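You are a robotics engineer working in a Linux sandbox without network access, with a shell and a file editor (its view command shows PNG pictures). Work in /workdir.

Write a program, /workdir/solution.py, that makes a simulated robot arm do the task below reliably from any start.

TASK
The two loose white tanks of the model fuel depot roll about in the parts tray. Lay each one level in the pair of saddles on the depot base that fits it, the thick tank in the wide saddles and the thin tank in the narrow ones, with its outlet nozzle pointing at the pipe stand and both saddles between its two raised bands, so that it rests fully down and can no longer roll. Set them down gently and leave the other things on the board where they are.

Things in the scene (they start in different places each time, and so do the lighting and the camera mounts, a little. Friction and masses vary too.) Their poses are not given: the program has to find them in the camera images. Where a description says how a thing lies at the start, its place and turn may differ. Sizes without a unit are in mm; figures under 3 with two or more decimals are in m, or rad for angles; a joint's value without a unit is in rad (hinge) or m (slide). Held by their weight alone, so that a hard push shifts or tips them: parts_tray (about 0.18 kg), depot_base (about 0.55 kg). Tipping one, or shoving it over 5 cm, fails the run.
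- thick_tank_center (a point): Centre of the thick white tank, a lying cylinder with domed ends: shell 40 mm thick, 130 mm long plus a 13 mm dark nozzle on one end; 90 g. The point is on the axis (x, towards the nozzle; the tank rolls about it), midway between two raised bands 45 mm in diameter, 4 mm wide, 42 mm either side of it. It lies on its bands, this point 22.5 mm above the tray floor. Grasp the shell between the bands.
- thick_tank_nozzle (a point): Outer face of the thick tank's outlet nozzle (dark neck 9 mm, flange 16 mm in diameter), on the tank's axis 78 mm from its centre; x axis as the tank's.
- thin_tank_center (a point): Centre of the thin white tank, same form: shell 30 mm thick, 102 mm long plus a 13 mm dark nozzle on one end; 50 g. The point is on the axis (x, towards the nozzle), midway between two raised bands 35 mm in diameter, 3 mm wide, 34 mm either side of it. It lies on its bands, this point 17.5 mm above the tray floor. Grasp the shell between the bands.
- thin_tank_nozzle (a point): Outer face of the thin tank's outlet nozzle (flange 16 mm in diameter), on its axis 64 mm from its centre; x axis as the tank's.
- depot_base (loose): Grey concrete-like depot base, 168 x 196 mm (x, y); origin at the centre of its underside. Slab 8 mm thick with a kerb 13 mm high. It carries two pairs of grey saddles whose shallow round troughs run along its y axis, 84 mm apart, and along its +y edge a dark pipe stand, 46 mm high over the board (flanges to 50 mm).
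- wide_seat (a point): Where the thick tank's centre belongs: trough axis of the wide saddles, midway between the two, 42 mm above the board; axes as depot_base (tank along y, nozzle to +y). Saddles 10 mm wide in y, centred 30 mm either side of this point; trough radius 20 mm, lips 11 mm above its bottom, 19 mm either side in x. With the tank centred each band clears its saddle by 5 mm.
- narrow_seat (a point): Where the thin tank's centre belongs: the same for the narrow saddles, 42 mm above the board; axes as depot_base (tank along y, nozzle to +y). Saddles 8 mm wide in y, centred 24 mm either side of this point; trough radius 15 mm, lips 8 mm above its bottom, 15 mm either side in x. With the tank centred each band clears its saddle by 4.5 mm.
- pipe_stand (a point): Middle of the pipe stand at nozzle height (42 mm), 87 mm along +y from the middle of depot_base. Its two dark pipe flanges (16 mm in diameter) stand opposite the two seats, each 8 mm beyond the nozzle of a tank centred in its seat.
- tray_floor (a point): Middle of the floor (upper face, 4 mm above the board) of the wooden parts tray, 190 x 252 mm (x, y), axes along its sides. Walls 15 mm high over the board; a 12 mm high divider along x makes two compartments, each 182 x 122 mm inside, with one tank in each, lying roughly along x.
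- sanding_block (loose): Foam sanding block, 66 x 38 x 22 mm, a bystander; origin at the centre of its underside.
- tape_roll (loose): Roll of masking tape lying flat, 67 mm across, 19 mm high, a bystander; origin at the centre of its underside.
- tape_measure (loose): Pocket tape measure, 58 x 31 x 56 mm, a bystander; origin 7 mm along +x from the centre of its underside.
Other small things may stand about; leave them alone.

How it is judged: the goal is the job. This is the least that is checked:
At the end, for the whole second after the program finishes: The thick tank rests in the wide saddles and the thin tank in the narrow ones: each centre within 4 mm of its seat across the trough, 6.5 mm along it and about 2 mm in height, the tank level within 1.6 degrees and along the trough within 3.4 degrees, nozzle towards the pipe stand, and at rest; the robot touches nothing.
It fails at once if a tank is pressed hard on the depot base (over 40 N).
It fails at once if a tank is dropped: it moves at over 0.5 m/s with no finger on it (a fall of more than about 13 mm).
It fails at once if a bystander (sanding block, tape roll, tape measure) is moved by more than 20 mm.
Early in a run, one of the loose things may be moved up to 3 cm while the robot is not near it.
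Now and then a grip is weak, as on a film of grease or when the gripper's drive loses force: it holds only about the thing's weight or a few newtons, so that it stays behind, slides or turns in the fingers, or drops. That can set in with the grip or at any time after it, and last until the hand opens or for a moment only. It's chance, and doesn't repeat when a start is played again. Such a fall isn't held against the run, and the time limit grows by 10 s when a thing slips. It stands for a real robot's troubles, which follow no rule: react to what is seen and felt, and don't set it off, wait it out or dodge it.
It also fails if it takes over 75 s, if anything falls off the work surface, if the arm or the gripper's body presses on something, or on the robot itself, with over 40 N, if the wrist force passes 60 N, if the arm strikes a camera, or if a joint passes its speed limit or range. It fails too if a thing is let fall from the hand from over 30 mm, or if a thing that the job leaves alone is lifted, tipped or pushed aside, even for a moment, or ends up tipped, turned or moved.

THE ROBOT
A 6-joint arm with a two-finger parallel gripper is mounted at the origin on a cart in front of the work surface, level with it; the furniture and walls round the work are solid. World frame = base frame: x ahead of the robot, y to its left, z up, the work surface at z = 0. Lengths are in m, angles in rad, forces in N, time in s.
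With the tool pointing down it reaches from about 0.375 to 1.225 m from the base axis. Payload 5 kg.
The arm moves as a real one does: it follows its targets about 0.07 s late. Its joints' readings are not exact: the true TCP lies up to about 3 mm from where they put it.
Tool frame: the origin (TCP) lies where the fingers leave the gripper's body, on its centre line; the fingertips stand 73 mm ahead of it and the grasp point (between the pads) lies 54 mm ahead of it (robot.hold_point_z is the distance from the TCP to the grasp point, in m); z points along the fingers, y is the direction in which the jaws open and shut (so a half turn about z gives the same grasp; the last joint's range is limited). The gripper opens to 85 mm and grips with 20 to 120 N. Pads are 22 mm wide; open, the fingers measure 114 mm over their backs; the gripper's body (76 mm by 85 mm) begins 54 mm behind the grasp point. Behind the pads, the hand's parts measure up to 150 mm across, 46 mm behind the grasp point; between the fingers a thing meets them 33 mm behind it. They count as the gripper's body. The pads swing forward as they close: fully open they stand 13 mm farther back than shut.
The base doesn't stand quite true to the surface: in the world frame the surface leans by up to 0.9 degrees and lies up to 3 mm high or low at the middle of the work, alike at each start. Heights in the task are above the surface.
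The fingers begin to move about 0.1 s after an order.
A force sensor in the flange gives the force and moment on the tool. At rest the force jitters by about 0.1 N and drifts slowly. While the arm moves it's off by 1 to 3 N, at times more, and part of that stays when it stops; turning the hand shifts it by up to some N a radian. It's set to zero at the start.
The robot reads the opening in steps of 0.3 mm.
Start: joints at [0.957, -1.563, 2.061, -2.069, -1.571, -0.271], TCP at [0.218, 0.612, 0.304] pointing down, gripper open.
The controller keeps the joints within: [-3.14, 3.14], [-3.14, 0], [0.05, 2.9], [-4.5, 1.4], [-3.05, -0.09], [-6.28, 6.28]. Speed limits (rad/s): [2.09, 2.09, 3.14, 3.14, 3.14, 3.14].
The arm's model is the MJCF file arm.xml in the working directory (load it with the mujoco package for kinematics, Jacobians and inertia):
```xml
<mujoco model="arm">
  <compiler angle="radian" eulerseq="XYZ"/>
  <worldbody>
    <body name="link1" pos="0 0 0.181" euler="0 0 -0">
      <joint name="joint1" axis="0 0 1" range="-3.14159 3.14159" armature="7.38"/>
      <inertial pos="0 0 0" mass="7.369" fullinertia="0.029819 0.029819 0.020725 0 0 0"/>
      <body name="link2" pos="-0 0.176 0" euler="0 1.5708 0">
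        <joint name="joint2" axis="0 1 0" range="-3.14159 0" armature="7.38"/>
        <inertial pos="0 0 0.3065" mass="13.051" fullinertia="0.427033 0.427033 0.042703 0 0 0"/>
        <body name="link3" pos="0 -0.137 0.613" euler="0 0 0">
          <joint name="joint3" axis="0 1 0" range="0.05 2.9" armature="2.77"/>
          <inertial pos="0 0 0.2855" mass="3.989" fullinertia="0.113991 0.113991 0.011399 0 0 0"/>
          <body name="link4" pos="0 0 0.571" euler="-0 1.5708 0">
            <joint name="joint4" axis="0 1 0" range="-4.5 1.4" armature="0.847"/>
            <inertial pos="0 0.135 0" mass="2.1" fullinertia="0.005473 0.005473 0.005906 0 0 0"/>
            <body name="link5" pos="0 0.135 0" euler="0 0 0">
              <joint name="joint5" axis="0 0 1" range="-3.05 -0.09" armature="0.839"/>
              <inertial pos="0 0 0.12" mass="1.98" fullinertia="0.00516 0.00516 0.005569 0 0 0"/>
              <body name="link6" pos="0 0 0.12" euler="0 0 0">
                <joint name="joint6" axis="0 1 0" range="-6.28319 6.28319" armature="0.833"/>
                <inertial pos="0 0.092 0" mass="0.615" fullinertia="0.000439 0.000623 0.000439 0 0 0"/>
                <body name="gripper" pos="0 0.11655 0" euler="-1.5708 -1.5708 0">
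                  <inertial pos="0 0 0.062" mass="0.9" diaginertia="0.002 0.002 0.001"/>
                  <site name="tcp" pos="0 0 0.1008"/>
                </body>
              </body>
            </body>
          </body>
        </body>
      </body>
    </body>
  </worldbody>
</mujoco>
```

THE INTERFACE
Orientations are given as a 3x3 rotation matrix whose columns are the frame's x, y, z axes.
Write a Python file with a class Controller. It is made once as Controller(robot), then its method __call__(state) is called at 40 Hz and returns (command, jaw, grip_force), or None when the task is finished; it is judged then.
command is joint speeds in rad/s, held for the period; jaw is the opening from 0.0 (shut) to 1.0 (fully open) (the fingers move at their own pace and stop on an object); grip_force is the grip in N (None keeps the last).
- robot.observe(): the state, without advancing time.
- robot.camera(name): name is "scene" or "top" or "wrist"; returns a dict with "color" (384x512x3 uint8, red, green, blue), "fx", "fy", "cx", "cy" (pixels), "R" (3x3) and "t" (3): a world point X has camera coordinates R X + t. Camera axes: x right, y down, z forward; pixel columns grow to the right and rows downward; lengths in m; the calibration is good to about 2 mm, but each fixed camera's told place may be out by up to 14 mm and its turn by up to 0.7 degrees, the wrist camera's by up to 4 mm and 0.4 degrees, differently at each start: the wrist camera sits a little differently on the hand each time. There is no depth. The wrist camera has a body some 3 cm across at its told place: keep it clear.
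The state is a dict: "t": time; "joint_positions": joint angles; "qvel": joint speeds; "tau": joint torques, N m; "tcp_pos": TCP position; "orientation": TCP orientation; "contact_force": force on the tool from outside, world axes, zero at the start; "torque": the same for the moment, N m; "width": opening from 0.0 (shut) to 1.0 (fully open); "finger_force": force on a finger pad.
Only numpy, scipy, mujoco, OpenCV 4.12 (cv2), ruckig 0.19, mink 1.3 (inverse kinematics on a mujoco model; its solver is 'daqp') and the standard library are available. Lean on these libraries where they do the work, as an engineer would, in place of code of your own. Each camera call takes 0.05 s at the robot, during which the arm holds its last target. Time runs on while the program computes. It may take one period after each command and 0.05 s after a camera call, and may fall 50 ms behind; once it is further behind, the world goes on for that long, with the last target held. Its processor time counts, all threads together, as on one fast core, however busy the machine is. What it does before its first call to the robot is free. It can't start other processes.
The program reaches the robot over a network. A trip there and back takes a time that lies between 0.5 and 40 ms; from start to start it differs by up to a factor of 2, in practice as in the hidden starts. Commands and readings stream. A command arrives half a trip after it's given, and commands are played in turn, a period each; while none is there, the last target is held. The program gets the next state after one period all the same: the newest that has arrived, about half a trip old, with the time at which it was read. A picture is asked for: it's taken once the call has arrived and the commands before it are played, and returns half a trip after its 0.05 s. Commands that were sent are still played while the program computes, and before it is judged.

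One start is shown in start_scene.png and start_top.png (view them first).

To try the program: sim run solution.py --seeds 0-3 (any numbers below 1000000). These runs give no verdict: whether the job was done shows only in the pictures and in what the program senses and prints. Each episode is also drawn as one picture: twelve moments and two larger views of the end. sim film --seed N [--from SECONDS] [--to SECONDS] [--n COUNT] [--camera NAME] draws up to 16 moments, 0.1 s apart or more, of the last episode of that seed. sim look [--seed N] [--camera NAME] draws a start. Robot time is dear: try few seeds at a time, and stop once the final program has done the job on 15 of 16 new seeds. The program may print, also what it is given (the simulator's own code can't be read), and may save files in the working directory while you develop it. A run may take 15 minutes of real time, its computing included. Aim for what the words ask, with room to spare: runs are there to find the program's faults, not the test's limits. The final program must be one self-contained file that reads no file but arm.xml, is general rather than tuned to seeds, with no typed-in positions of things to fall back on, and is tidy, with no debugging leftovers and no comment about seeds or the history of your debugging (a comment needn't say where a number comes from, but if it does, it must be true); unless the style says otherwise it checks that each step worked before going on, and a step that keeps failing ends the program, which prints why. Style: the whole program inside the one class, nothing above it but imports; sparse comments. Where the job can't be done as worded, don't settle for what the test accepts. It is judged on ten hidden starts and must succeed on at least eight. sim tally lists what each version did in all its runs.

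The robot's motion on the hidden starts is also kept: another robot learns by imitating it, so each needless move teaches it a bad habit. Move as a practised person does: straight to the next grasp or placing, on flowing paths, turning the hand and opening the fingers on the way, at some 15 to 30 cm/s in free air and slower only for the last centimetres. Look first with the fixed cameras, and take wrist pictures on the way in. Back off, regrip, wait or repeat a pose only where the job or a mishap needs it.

View /workdir/start_scene.png

View /workdir/start_top.png

```bash
cd /workdir; ls -la; cat arm.xml; sim --help; nproc; python -V
```

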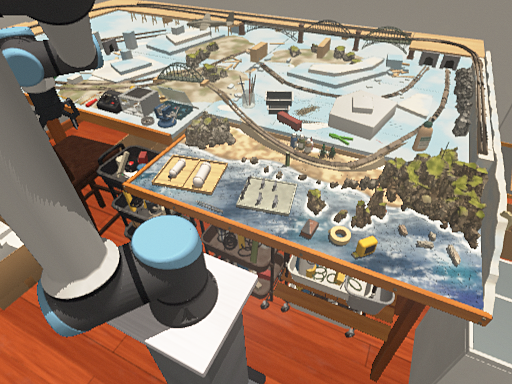

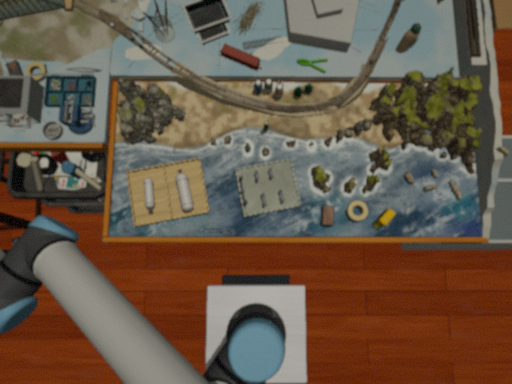

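```text
total 700
drwxr-xr-x  3 agent agent   4096 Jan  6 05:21 .
drwxr-xr-x 23 root  root    4096 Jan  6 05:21 ..
-rw-r--r--  1 agent agent   1916 Jan  1  1970 arm.xml
drwxr-xr-x  2 agent agent   4096 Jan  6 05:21 pics
-rw-r--r--  1 agent agent 372417 Jan  1  1970 start_scene.png
-rw-r--r--  1 agent agent 326680 Jan  1  1970 start_top.png
<mujoco model="arm">
  <compiler angle="radian" eulerseq="XYZ"/>
  <worldbody>
    <body name="link1" pos="0 0 0.181" euler="0 0 -0">
      <joint name="joint1" axis="0 0 1" range="-3.14159 3.14159" armature="7.38"/>
      <inertial pos="0 0 0" mass="7.369" fullinertia="0.029819 0.029819 0.020725 0 0 0"/>
      <body name="link2" pos="-0 0.176 0" euler="0 1.5708 0">
        <joint name="joint2" axis="0 1 0" range="-3.14159 0" armature="7.38"/>
        <inertial pos="0 0 0.3065" mass="13.051" fullinertia="0.427033 0.427033 0.042703 0 0 0"/>
        <body name="link3" pos="0 -0.137 0.613" euler="0 0 0">
          <joint name="joint3" axis="0 1 0" range="0.05 2.9" armature="2.77"/>
          <inertial pos="0 0 0.2855" mass="3.989" fullinertia="0.113991 0.113991 0.011399 0 0 0"/>
          <body name="link4" pos="0 0 0.571" euler="-0 1.5708 0">
            <joint name="joint4" axis="0 1 0" range="-4.5 1.4" armature="0.847"/>
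            <inertial pos="0 0.135 0" mass="2.1" fullinertia="0.005473 0.005473 0.005906 0 0 0"/>
            <body name="link5" pos="0 0.135 0" euler="0 0 0">
              <joint name="joint5" axis="0 0 1" range="-3.05 -0.09" armature="0.839"/>
              <inertial pos="0 0 0.12" mass="1.98" fullinertia="0.00516 0.00516 0.005569 0 0 0"/>
              <body name="link6" pos="0 0 0.12" euler="0 0 0">
                <joint name="joint6" axis="0 1 0" range="-6.28319 6.28319" armature="0.833"/>
                <inertial pos="0 0.092 0" mass="0.615" fullinertia="0.000439 0.000623 0.000439 0 0 0"/>
                <body name="gripper" pos="0 0.11655 0" euler="-1.5708 -1.5708 0">
                  <inertial pos="0 0 0.062" mass="0.9" diaginertia="0.002 0.002 0.001"/>
                  <site name="tcp" pos="0 0 0.1008"/>
                </body>
              </body>
            </body>
          </body>
        </body>
      </body>
    </body>
  </worldbody>
</mujoco>usage: sim [-h] {run,look,film,tally} ...

positional arguments:
  {run,look,film,tally}

options:
  -h, --help            show this help message and exit
4
Python 3.13.15
```

```bash
cd /workdir; sim run --help; sim look --help; sim film --help; sim tally --help; ls pics; for s in 1 2 3 4 5 6; do sim look --seed $s --camera top; done; sim look --seed 1 --camera wrist; ls pics
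```

```text
usage: sim run [-h] [--seeds SEEDS] [--film] program

positional arguments:
  program

options:
  -h, --help     show this help message and exit
  --seeds SEEDS
  --film
usage: sim look [-h] [--seed SEED] [--camera CAMERA]

options:
  -h, --help       show this help message and exit
  --seed SEED
  --camera CAMERA
usage: sim film [-h] [--seed SEED] [--from START] [--to STOP] [--n N]
                [--camera CAMERA]

options:
  -h, --help       show this help message and exit
  --seed SEED
  --from START
  --to STOP
  --n N
  --camera CAMERA
usage: sim tally [-h] [program]

positional arguments:
  program

options:
  -h, --help  show this help message and exit
picture: /workdir/pics/look_1.png
picture: /workdir/pics/look_2.png
picture: /workdir/pics/look_3.png
picture: /workdir/pics/look_4.png
picture: /workdir/pics/look_5.png
picture: /workdir/pics/look_6.png
picture: /workdir/pics/look_7.png
look_1.png
look_2.png
look_3.png
look_4.png
look_5.png
look_6.png
look_7.png
```

```bash
cd /workdir; python -c "
import cv2,numpy as np
ims=[cv2.imread(f'pics/look_{i}.png') for i in range(1,8)]
print([i.shape for i in ims])
ims=[cv2.resize(i,(512,384)) for i in ims]
cv2.imwrite('m.png',np.vstack([np.hstack(ims[:3]),np.hstack(ims[3:6])]))
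"
```

View /workdir/m.png

View /workdir/pics/look_7.png

```text
[(384, 512, 3), (384, 512, 3), (384, 512, 3), (384, 512, 3), (384, 512, 3), (384, 512, 3), (384, 512, 3)]
```

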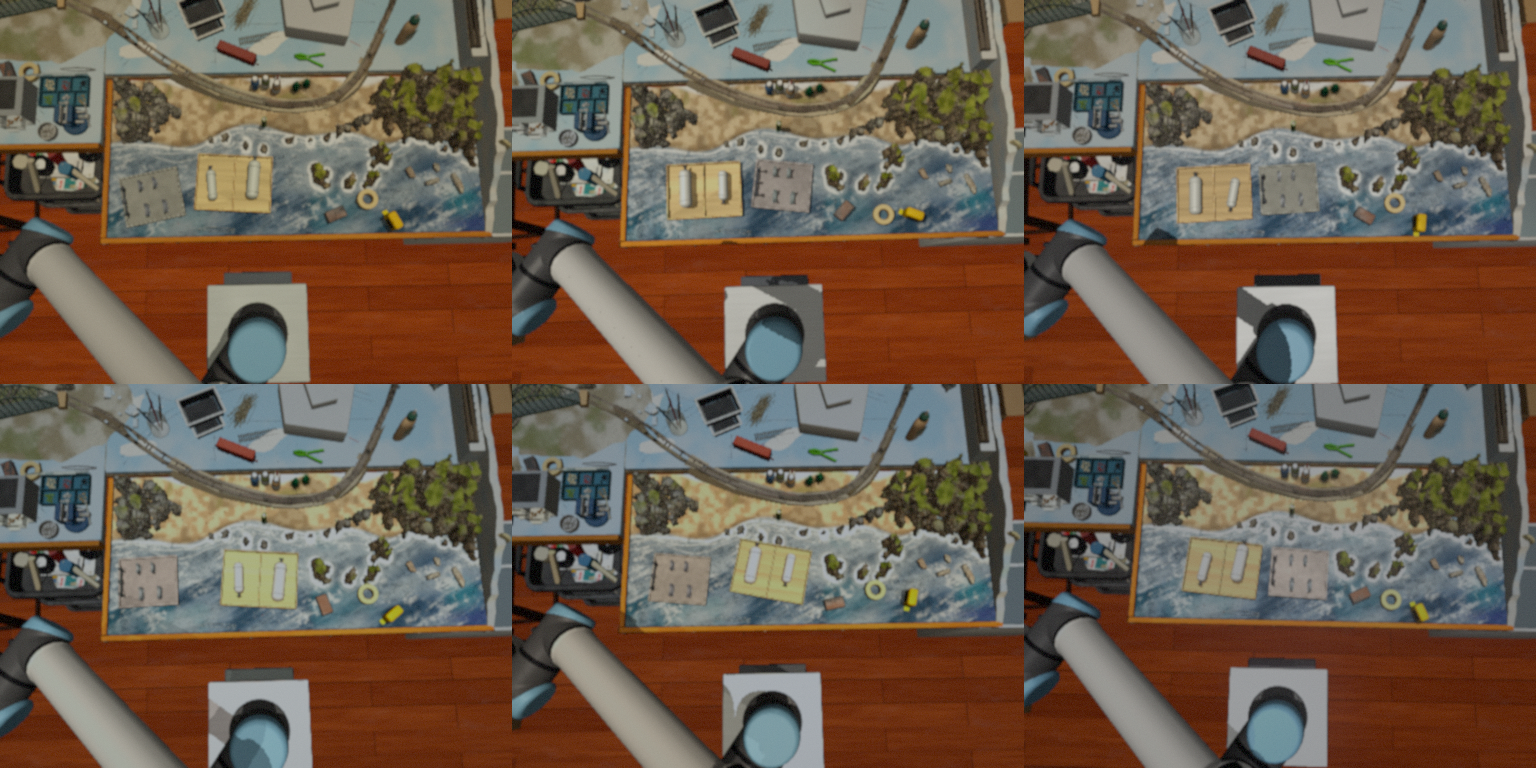

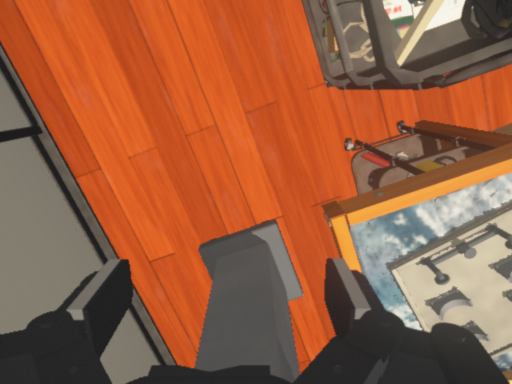

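```bash
cd /workdir; mkdir -p d; cat > probe0.py <<'E'
import numpy as np, pickle, time
class Controller:
    def __init__(s, robot):
        s.r=robot
        print([a for a in dir(robot) if not a.startswith('_')], robot.hold_point_z)
    def __call__(s, st):
        d={n:s.r.camera(n) for n in ('top','scene','wrist')}
        d['st']=st
        pickle.dump(d,open(f'd/p0_{time.time_ns()}.pkl','wb'))
        np.set_printoptions(precision=4,suppress=True)
        print(st)
        for n in ('top','scene','wrist'):
            c=d[n]; R=np.array(c['R']); t=np.array(c['t'])
            print(n,c['fx'],c['fy'],c['cx'],c['cy'],R,-R.T@t, list(c))
        O=np.array(st['orientation'])
        print(O.T@R.T, O.T@(-R.T@t-st['tcp_pos']))
        return None
E
sim run probe0.py --seeds 1-2; ls d
```

```text
seed 1: ran (1.45 s)
  peaks (forces smoothed over 0.04 s; joint_speed as a share of its limit): {'wrist_N': 0.03, 'joint_speed': 0.0}
  printed:
    ['IKError', 'camera', 'hold_point_z', 'observe'] 0.0539
    {'t': 0.0, 'joint_positions': array([ 0.957 , -1.5633,  2.0612, -2.0688, -1.5708, -0.271 ]), 'qvel': array([-0.0003,  0.0004, -0.0017,  0.0003,  0.0023,  0.0018]), 'tau': array([ -0.3468, -41.5722, -41.6523,  -4.1288,   0.0053,   0.0107]), 'tcp_pos': array([0.2185, 0.6122, 0.3039]), 'orientation': array([[ 0.3361,  0.9418,  0.0001],
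           [ 0.9418, -0.3361,  0.0001],
           [ 0.0001,  0.    , -1.    ]]), 'contact_force': array([0., 0., 0.]), 'torque': array([0.0142, 0.0094, 0.0053]), 'finger_force': 0.0, 'width': 1.0010772833723653}
    top 407.6617807276944 407.6617807276944 261.3207540933001 193.0311597019905 [[-0.0188 -0.9998 -0.    ]
     [-0.9877  0.0186 -0.1553]
     [ 0.1553 -0.0029 -0.9879]] [0.2264 0.0002 1.3447] ['color', 'fx', 'fy', 'cx', 'cy', 'R', 't']
    scene 323.0619612828366 323.0619612828366 261.31102736957246 188.08913273391912 [[ 0.4405 -0.8977 -0.008 ]
     [-0.5813 -0.2784 -0.7645]
     [ 0.6841  0.3415 -0.6445]] [-0.3187 -0.3973  0.8064] ['color', 'fx', 'fy', 'cx', 'cy', 'R', 't']
    wrist 331.88728205832956 331.88728205832956 253.77651994490424 193.6422596497542 [[ 0.9421 -0.3353  0.001 ]
     [-0.3199 -0.898   0.3022]
     [-0.1004 -0.285  -0.9532]] [0.2527 0.6827 0.3734] ['color', 'fx', 'fy', 'cx', 'cy', 'R', 't']
    [[ 0.0009 -0.9532 -0.3023]
     [ 1.      0.0006  0.0012]
     [-0.001  -0.3023  0.9532]] [ 0.0779  0.0085 -0.0694]
seed 2: ran (1.45 s)
  peaks (forces smoothed over 0.04 s; joint_speed as a share of its limit): {'wrist_N': 0.03, 'joint_speed': 0.0}
  printed:
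    ['IKError', 'camera', 'hold_point_z', 'observe'] 0.0539
    {'t': 0.0, 'joint_positions': array([ 0.9571, -1.5633,  2.0612, -2.0688, -1.5708, -0.271 ]), 'qvel': array([-0.0006, -0.0008,  0.0012,  0.0011,  0.0014, -0.0014]), 'tau': array([ -0.3493, -41.5823, -41.6585,  -4.1308,  -0.0064,  -0.0083]), 'tcp_pos': array([0.2185, 0.6122, 0.3039]), 'orientation': array([[ 0.3361,  0.9418,  0.0001],
           [ 0.9418, -0.3361,  0.    ],
           [ 0.    ,  0.    , -1.    ]]), 'contact_force': array([0., 0., 0.]), 'torque': array([-0.0002,  0.0021,  0.0016]), 'finger_force': 0.0, 'width': 1.0010772833723653}
    top 407.6617807276944 407.6617807276944 261.3207540933001 193.0311597019905 [[-0.0303 -0.9995 -0.0086]
     [-0.9836  0.0313 -0.1778]
     [ 0.178   0.0031 -0.984 ]] [ 0.22   -0.0111  1.3826] ['color', 'fx', 'fy', 'cx', 'cy', 'R', 't']
    scene 323.0619612828366 323.0619612828366 261.31102736957246 188.08913273391912 [[ 0.4401 -0.8979 -0.0059]
     [-0.5874 -0.2829 -0.7583]
     [ 0.6792  0.3372 -0.6519]] [-0.3455 -0.4119  0.8122] ['color', 'fx', 'fy', 'cx', 'cy', 'R', 't']
    wrist 331.88728205832956 331.88728205832956 253.77651994490424 193.6422596497542 [[ 0.9421 -0.3353  0.001 ]
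     [-0.3199 -0.898   0.3022]
     [-0.1004 -0.285  -0.9532]] [0.2527 0.6827 0.3734] ['color', 'fx', 'fy', 'cx', 'cy', 'R', 't']
    [[ 0.0009 -0.9532 -0.3022]
     [ 1.      0.0006  0.0012]
     [-0.0009 -0.3022  0.9532]] [ 0.0779  0.0085 -0.0695]
2 run
p0_1799212952198225121.pkl
p0_1799212952263693007.pkl
```

```bash
cd /workdir; for s in $(seq 7 30); do sim look --seed $s --camera top; done >/dev/null; ls pics | wc -l; python -c "
import cv2,numpy as np,pickle,glob
ids=list(range(1,7))+list(range(8,32))
ims=[cv2.resize(cv2.imread(f'pics/look_{i}.png')[125:255,90:350],None,fx=1.5,fy=1.5,interpolation=cv2.INTER_CUBIC) for i in ids]
cv2.imwrite('m.png',np.vstack([np.hstack(ims[i:i+5]) for i in range(0,30,5)]))
r=[]
for f in sorted(glob.glob('d/p0*')):
    d=pickle.load(open(f,'rb'))
    r.append(np.hstack([cv2.resize(d['top']['color'][135:245,100:330,::-1],None,fx=4,fy=4,interpolation=cv2.INTER_CUBIC),cv2.resize(d['scene']['color'][130:240,110:340,::-1],None,fx=4,fy=4,interpolation=cv2.INTER_CUBIC)]))
cv2.imwrite('m2.png',np.vstack(r))
"
```

View /workdir/m.png

View /workdir/m2.png

```text
31
```

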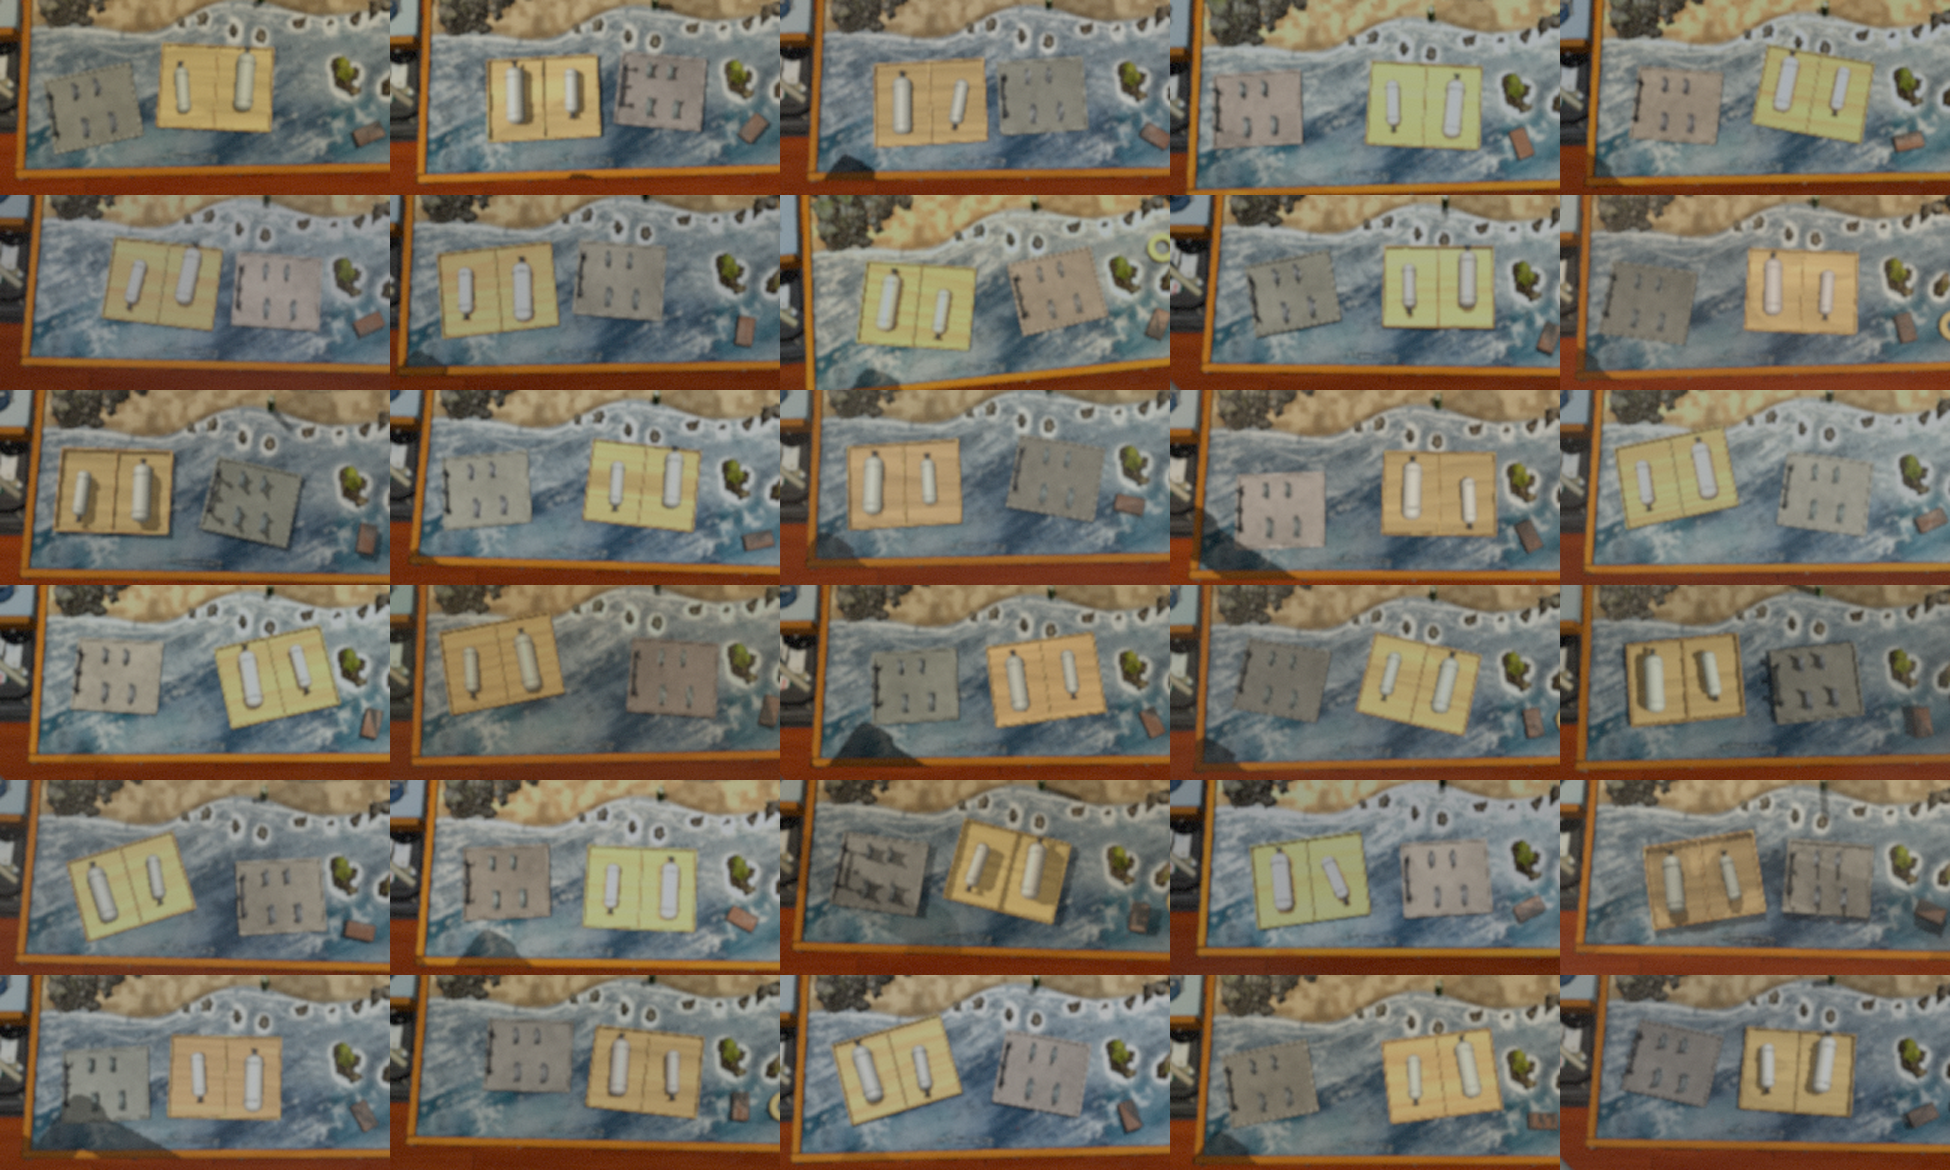

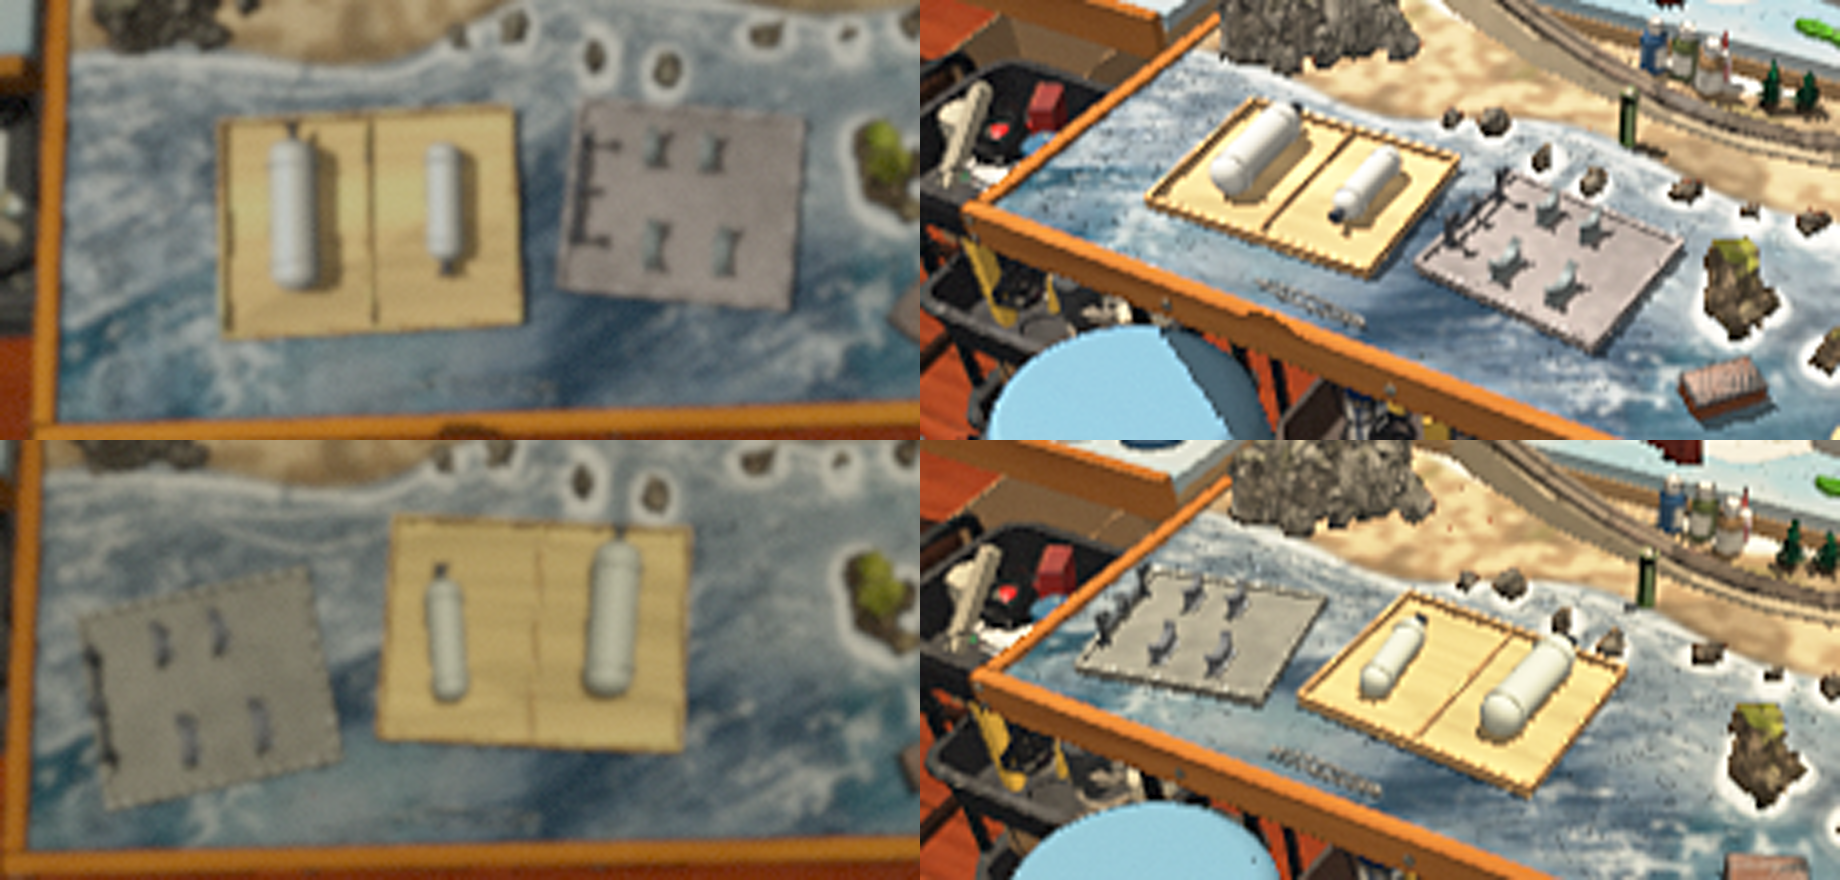

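```bash
cd /workdir; cat > top.py <<'E'
import cv2,numpy as np,pickle,glob,time
def rot(a): return np.array([[np.cos(a),-np.sin(a)],[np.sin(a),np.cos(a)]])
def plan(c,x0,x1,y0,y1,z,res):
    K=np.array([[c['fx'],0,c['cx']],[0,c['fy'],c['cy']],[0,0,1]])
    H=K@np.c_[c['R'][:,0]*res,c['R'][:,1]*res,c['R']@[x0,y0,z]+c['t']]
    return cv2.warpPerspective(c['color'],H,(int((x1-x0)/res),int((y1-y0)/res)),flags=cv2.INTER_LINEAR|cv2.WARP_INVERSE_MAP,borderMode=cv2.BORDER_REPLICATE).astype(np.float32)
def grid(half,res,a):
    n=int(half/res); g=np.arange(-n,n+1)*res
    X,Y=np.meshgrid(g,g); c,s=np.cos(a),np.sin(a)
    return c*X+s*Y,-s*X+c*Y,n
def box(x,y,cx,cy,hx,hy,res): return np.clip((hx-abs(x-cx))/res+.5,0,1)*np.clip((hy-abs(y-cy))/res+.5,0,1)
def corr(im,k): return cv2.filter2D(im,-1,k.astype(np.float32),borderType=cv2.BORDER_REPLICATE)
def contrast(a,b): return a/a.sum()-b/b.sum()
def detect(c):
    res=.004;x0,y0=.25,-.6
    im=plan(c,x0,.9,y0,.7,.012,res)+4
    L=np.log(im); warm=(L[...,0]+L[...,1])/2-L[...,2]; lum=L.mean(2)
    best=(-9,)
    w=np.clip(warm,0,.4)*(L[...,0]-L[...,1]<.35)
    w=w.astype(np.float32)
    for a in np.radians(np.arange(-90,90,6)):
        x,y,n=grid(.18,res,a)
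        inner=box(x,y,0,0,.095,.126,res); ring=box(x,y,0,0,.111,.142,res)-inner
        holes=box(x,abs(y),0,.063,.075,.04,res)
        s=corr(w,contrast(inner-holes,ring)+.3*contrast(inner-holes,holes))
        _,v,_,p=cv2.minMaxLoc(s)
        if v>best[0]: best=(v,x0+p[0]*res,y0+p[1]*res,a)
    tray=best
    best=(-9,)
    cool=np.clip(L[...,2]-L[...,0],0,.2)
    chroma=np.clip(L.max(2)-L.min(2),.15,.35)
    fine=np.clip(cv2.medianBlur(lum,5)-lum,-.1,.25)
    for a in np.radians(np.arange(-180,180,6)):
        x,y,n=grid(.15,res,a)
        inner=box(x,y,0,0,.084,.098,res); ring=box(x,y,0,0,.1,.114,res)-inner
        dark=box(x,abs(y),-.042,.03,.02,.005,res)+box(x,abs(y),.042,.024,.015,.004,res)+box(x,y,0,.087,.055,.004,res)
        s=corr(fine,contrast(dark,inner-dark))+.5*corr(cool,contrast(ring,inner))-.5*corr(chroma-.15,inner/inner.sum())
        _,v,_,p=cv2.minMaxLoc(s)
        if v>best[0]: best=(v,x0+p[0]*res,y0+p[1]*res,a)
    return tray,best
def proj(c,P):
    q=P@c['R'].T+c['t']; return q[:,:2]/q[:,2:]*[c['fx'],c['fy']]+[c['cx'],c['cy']]
if __name__=='__main__':
    c=pickle.load(open(sorted(glob.glob('d/p0*'))[0],'rb'))['top']
    out=[]
    for i in list(range(1,7))+list(range(8,32)):
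        c['color']=cv2.imread(f'pics/look_{i}.png')[...,::-1].copy()
        t=time.process_time();tr,de=detect(c);print(i,np.round(tr,3),np.round(de,3),round(time.process_time()-t,2))
        im=cv2.resize(c['color'][...,::-1],None,fx=1.5,fy=1.5)
        for o,h in ((tr,(.095,.126)),(de,(.084,.098))):
            P=(np.array([[1,1],[1,-1],[-1,-1],[-1,1],[0,0]])*h)@rot(o[3]).T+o[1:3]
            cv2.polylines(im,[(proj(c,np.c_[P,[.012]*5])*1.5).astype(np.int32)],True,(0,0,255))
        out.append(im[187:382,135:525])
    cv2.imwrite('m.png',np.vstack([np.hstack(out[i:i+5]) for i in range(0,30,5)]))
E
python top.py
```

View /workdir/m.png

```text
1 [ 0.271  0.506  0.088 -0.105] [0.072 0.462 0.372 0.209] 0.6
2 [0.35  0.486 0.232 0.   ] [ 0.126  0.494 -0.04  -0.105] 0.5
3 [0.364 0.478 0.24  0.   ] [ 0.12   0.482 -0.016  0.   ] 0.49
4 [ 0.305  0.462  0.    -0.105] [0.12  0.466 0.384 0.105] 0.49
5 [ 0.365  0.49   0.    -0.209] [ 0.089  0.474  0.316 -0.105] 0.5
6 [ 0.302  0.51   0.208 -0.105] [ 0.128  0.478 -0.052  0.   ] 0.51
8 [0.283 0.498 0.336 0.105] [ 0.129  0.506  0.06  -0.105] 0.51
9 [ 0.338  0.458  0.268 -0.105] [ 0.051  0.482 -0.052  0.209] 0.52
10 [ 0.3    0.494 -0.032  0.   ] [0.128 0.49  0.304 0.209] 0.5
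11 [ 0.348  0.486  0.028 -0.105] [ 0.076  0.474  0.38  -0.105] 0.5
12 [ 0.313  0.482  0.32  -0.105] [ 0.099  0.438 -0.008  2.932] 0.5
13 [ 0.352  0.486  0.004 -0.105] [0.146 0.486 0.364 0.105] 0.5
14 [0.322 0.498 0.296 0.   ] [ 0.105  0.498 -0.048 -0.209] 0.5
15 [ 0.328  0.466 -0.032  0.   ] [0.117 0.442 0.332 0.105] 0.5
16 [0.296 0.514 0.316 0.209] [ 0.112  0.466 -0.024 -0.105] 0.51
17 [ 0.359  0.494 -0.052  0.209] [ 0.138  0.506  0.316 -0.105] 0.51
18 [0.221 0.534 0.328 0.105] [0.047 0.594 0.02  2.723] 0.5
19 [ 0.365  0.486 -0.024  0.105] [0.126 0.482 0.276 0.   ] 0.52
20 [ 0.356  0.478  0.012 -0.209] [ 0.096  0.498  0.328 -0.209] 0.52
21 [0.316 0.498 0.296 0.105] [0.116 0.482 0.004 0.209] 0.51
22 [0.305 0.47  0.284 0.314] [ 0.125  0.434 -0.06   0.   ] 0.52
23 [ 0.298  0.458  0.008 -0.105] [0.095 0.482 0.32  0.   ] 0.51
24 [ 0.316  0.498  0.06  -0.314] [ 0.083  0.502  0.36  -0.209] 0.5
25 [0.295 0.482 0.264 0.105] [ 0.132  0.478 -0.048  0.105] 0.49
26 [0.325 0.482 0.252 0.105] [ 0.099  0.474 -0.032 -0.105] 0.49
27 [ 0.331  0.47   0.068 -0.105] [0.156 0.466 0.344 0.   ] 0.48
28 [ 0.364  0.482 -0.004 -0.105] [0.115 0.526 0.268 0.   ] 0.47
29 [0.306 0.498 0.316 0.209] [ 0.141  0.478 -0.016 -0.209] 0.46
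30 [ 0.346  0.474 -0.036  0.105] [0.104 0.466 0.356 0.209] 0.47
31 [ 0.369  0.486  0.04  -0.105] [ 0.107  0.514  0.328 -0.209] 0.47
```

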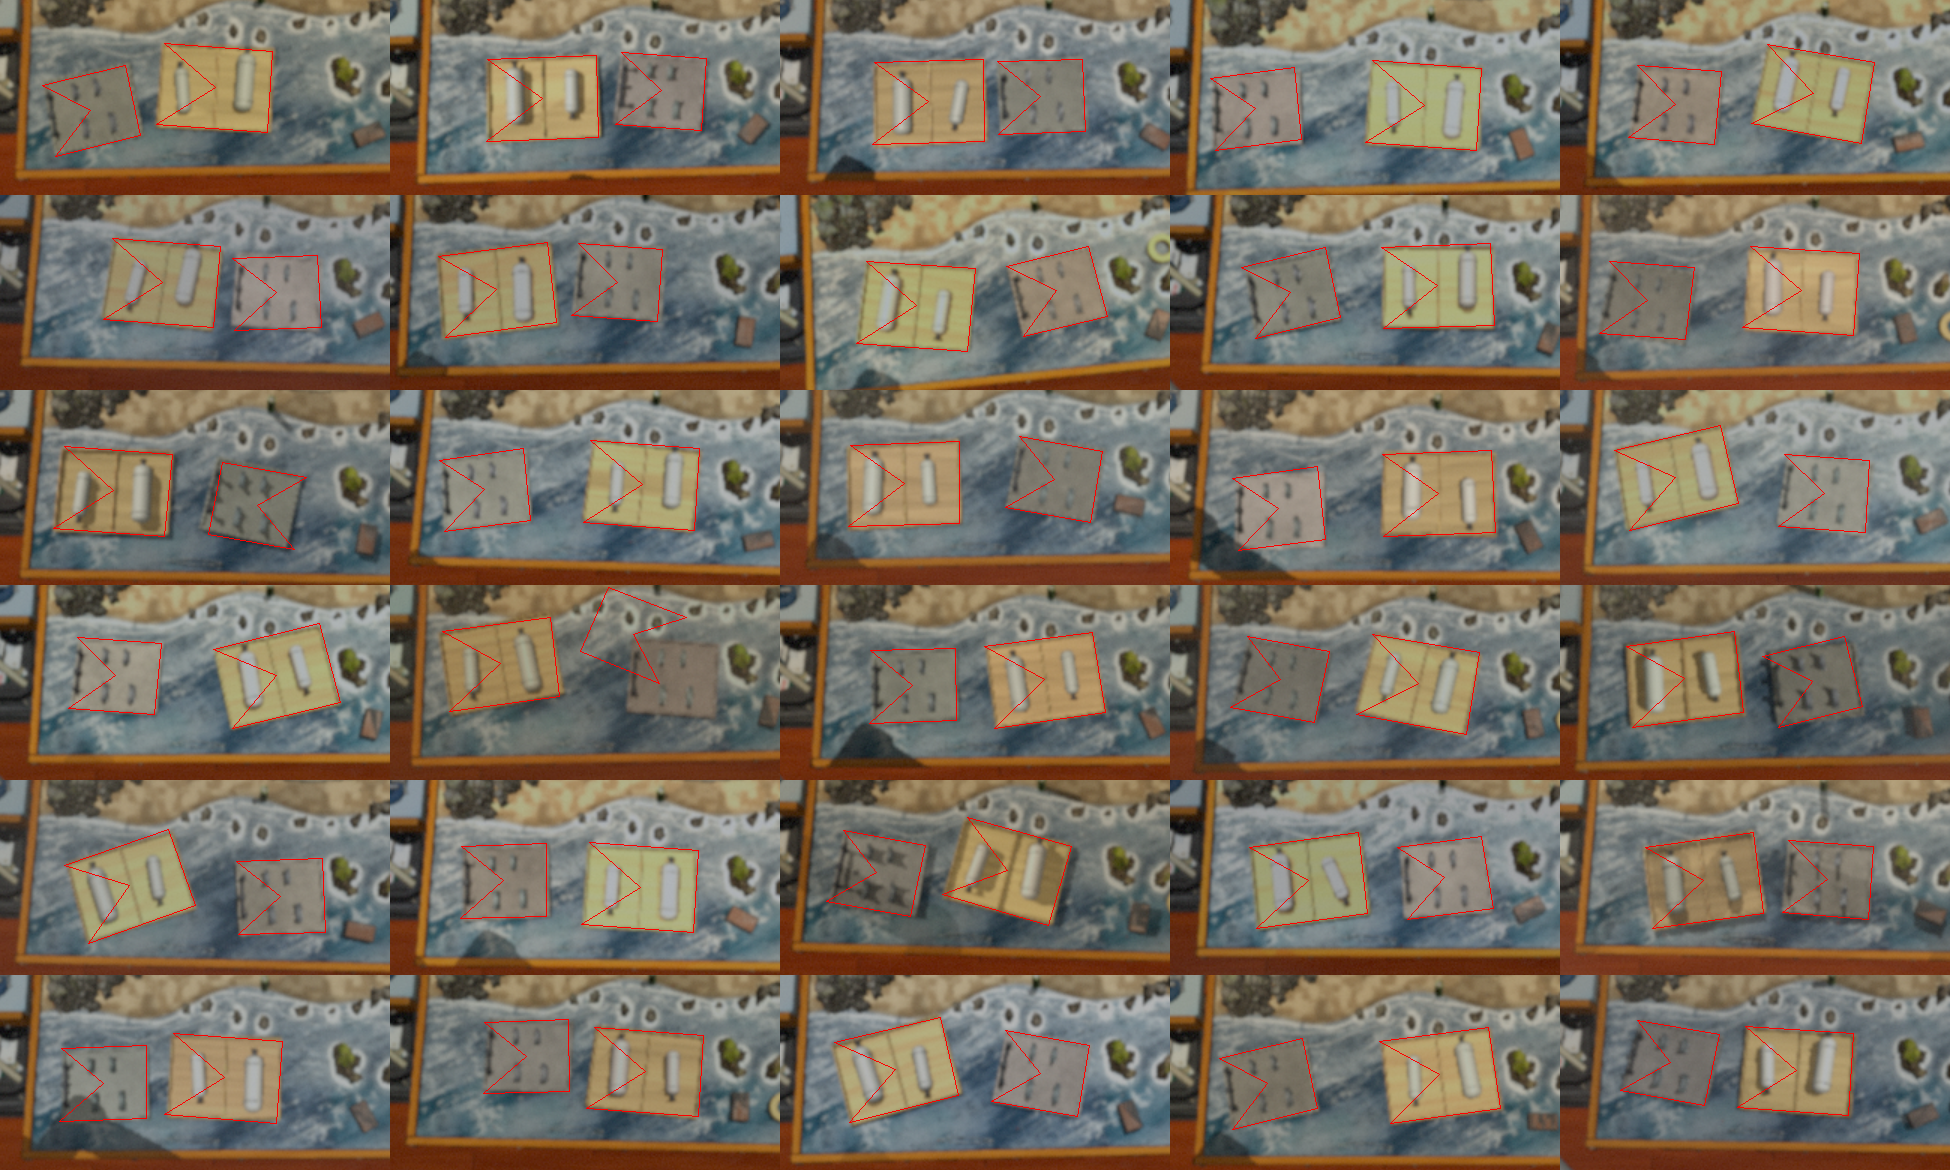

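```bash
cd /workdir; (sed '/^if __name__/,$d' top.py; cat <<'E'
import mujoco, ruckig
class Controller:
    def __init__(s, robot):
        s.r=robot; s.m=mujoco.MjModel.from_xml_path('arm.xml'); s.d=mujoco.MjData(s.m); s.g=s.run()
    def __call__(s,st):
        s.st=st
        return next(s.g,None)
    def fk(s,q):
        s.d.qpos[:]=q; mujoco.mj_kinematics(s.m,s.d); mujoco.mj_comPos(s.m,s.d)
        return s.d.site_xpos[0].copy(), s.d.site_xmat[0].reshape(3,3).copy()
    def ik(s,p):
        q=s.q.copy(); c,n=np.cos(p[3]),np.sin(p[3]); R=np.array([[c,n,0],[n,-c,0],[0,0,-1]])
        for _ in range(3):
            x,O=s.fk(q); J=np.zeros((6,6)); mujoco.mj_jacSite(s.m,s.d,J[:3],J[3:],0)
            q+=np.linalg.solve(J,np.r_[p[:3]+[0,0,.054]-x,cv2.Rodrigues(R@O.T)[0].ravel()])
        return q
    def go(s,p,jaw=1):
        T=max(np.linalg.norm(p[:3]-s.p[:3])/.2,abs(p[3]-s.p[3])/1.3,.6); n=int(T*40); p0=s.p.copy()
        for i in range(1,n+1):
            u=i/n; s.p=p0+(p-p0)*(u**3*(10-15*u+6*u*u)); q=s.ik(s.p); v=(q-s.q)*40; s.q=q
            s.log.append((s.st,q))
            if i==n*3//4: s.pics.append((s.r.camera('wrist'),s.r.observe(),'mov'))
            yield v,jaw,None
        for i in range(6): yield np.zeros(6),jaw,None
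        s.pics.append((s.r.camera('wrist'),s.r.observe(),'still'))
    def run(s):
        s.q=np.array(s.st['joint_positions']); x,O=s.fk(s.q); s.p=np.r_[x-[0,0,.054],np.arctan2(O[1,0],O[0,0])]
        s.pics=[]; s.log=[]
        top=s.r.camera('top'); tr,de=detect(top); print(tr,de)
        yield from s.go(np.array([tr[1],tr[2],.18,.3]),1)
        c=np.array(tr[1:3])+rot(tr[3])@[0,.062]
        yield from s.go(np.r_[c,.11,tr[3]],.8)
        yield from s.go(np.r_[c,.075,tr[3]],.8)
        yield from s.go(np.r_[de[1:3],.17,de[3]+1.57],.5)
        c=np.array(de[1:3])+rot(de[3])@[.042,0]
        yield from s.go(np.r_[c,.09,de[3]+1.57],.4)
        pickle.dump(dict(top=top,tr=tr,de=de,pics=s.pics,log=s.log),open(f'd/p1_{tr[2]:.3f}.pkl','wb'))
E
) > probe1.py; sim run probe1.py --seeds 1;  sim run probe1.py --seeds 23; python -c "
import cv2,numpy as np,pickle,glob
r=[]
for f in sorted(glob.glob('d/p1*')):
    d=pickle.load(open(f,'rb')); p=[x[0]['color'][...,::-1] for x in d['pics']]
    p=p[1::2]+[p[6]]
    r+=[np.hstack(p[:3]),np.hstack(p[3:])]
cv2.imwrite('m.png',np.vstack(r))
"
```

View /workdir/m.png

```text
seed 1: ran (9.24 s, 0.47 s of it while the program computed)
  peaks (forces smoothed over 0.04 s; joint_speed as a share of its limit): {'wrist_N': 3.93, 'joint_speed': 0.6}
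  printed:
    (0.332680344581604, 0.474, 0.08800000000000008, np.float64(-0.10471975511965978)) (0.08464128524065018, 0.43, 0.36, np.float64(0.20943951023931956))
seed 1 drawn, picture: /workdir/pics/film_3_1.png
1 run
seed 23: ran (9.37 s, 0.47 s of it while the program computed)
  peaks (forces smoothed over 0.04 s; joint_speed as a share of its limit): {'wrist_N': 4.19, 'joint_speed': 0.62}
  printed:
    (0.3411223292350769, 0.482, 0.028000000000000025, np.float64(-0.20943951023931956)) (0.09682422131299973, 0.474, 0.32000000000000006, np.float64(-0.10471975511965978))
seed 23 drawn, picture: /workdir/pics/film_4_23.png
1 run
```

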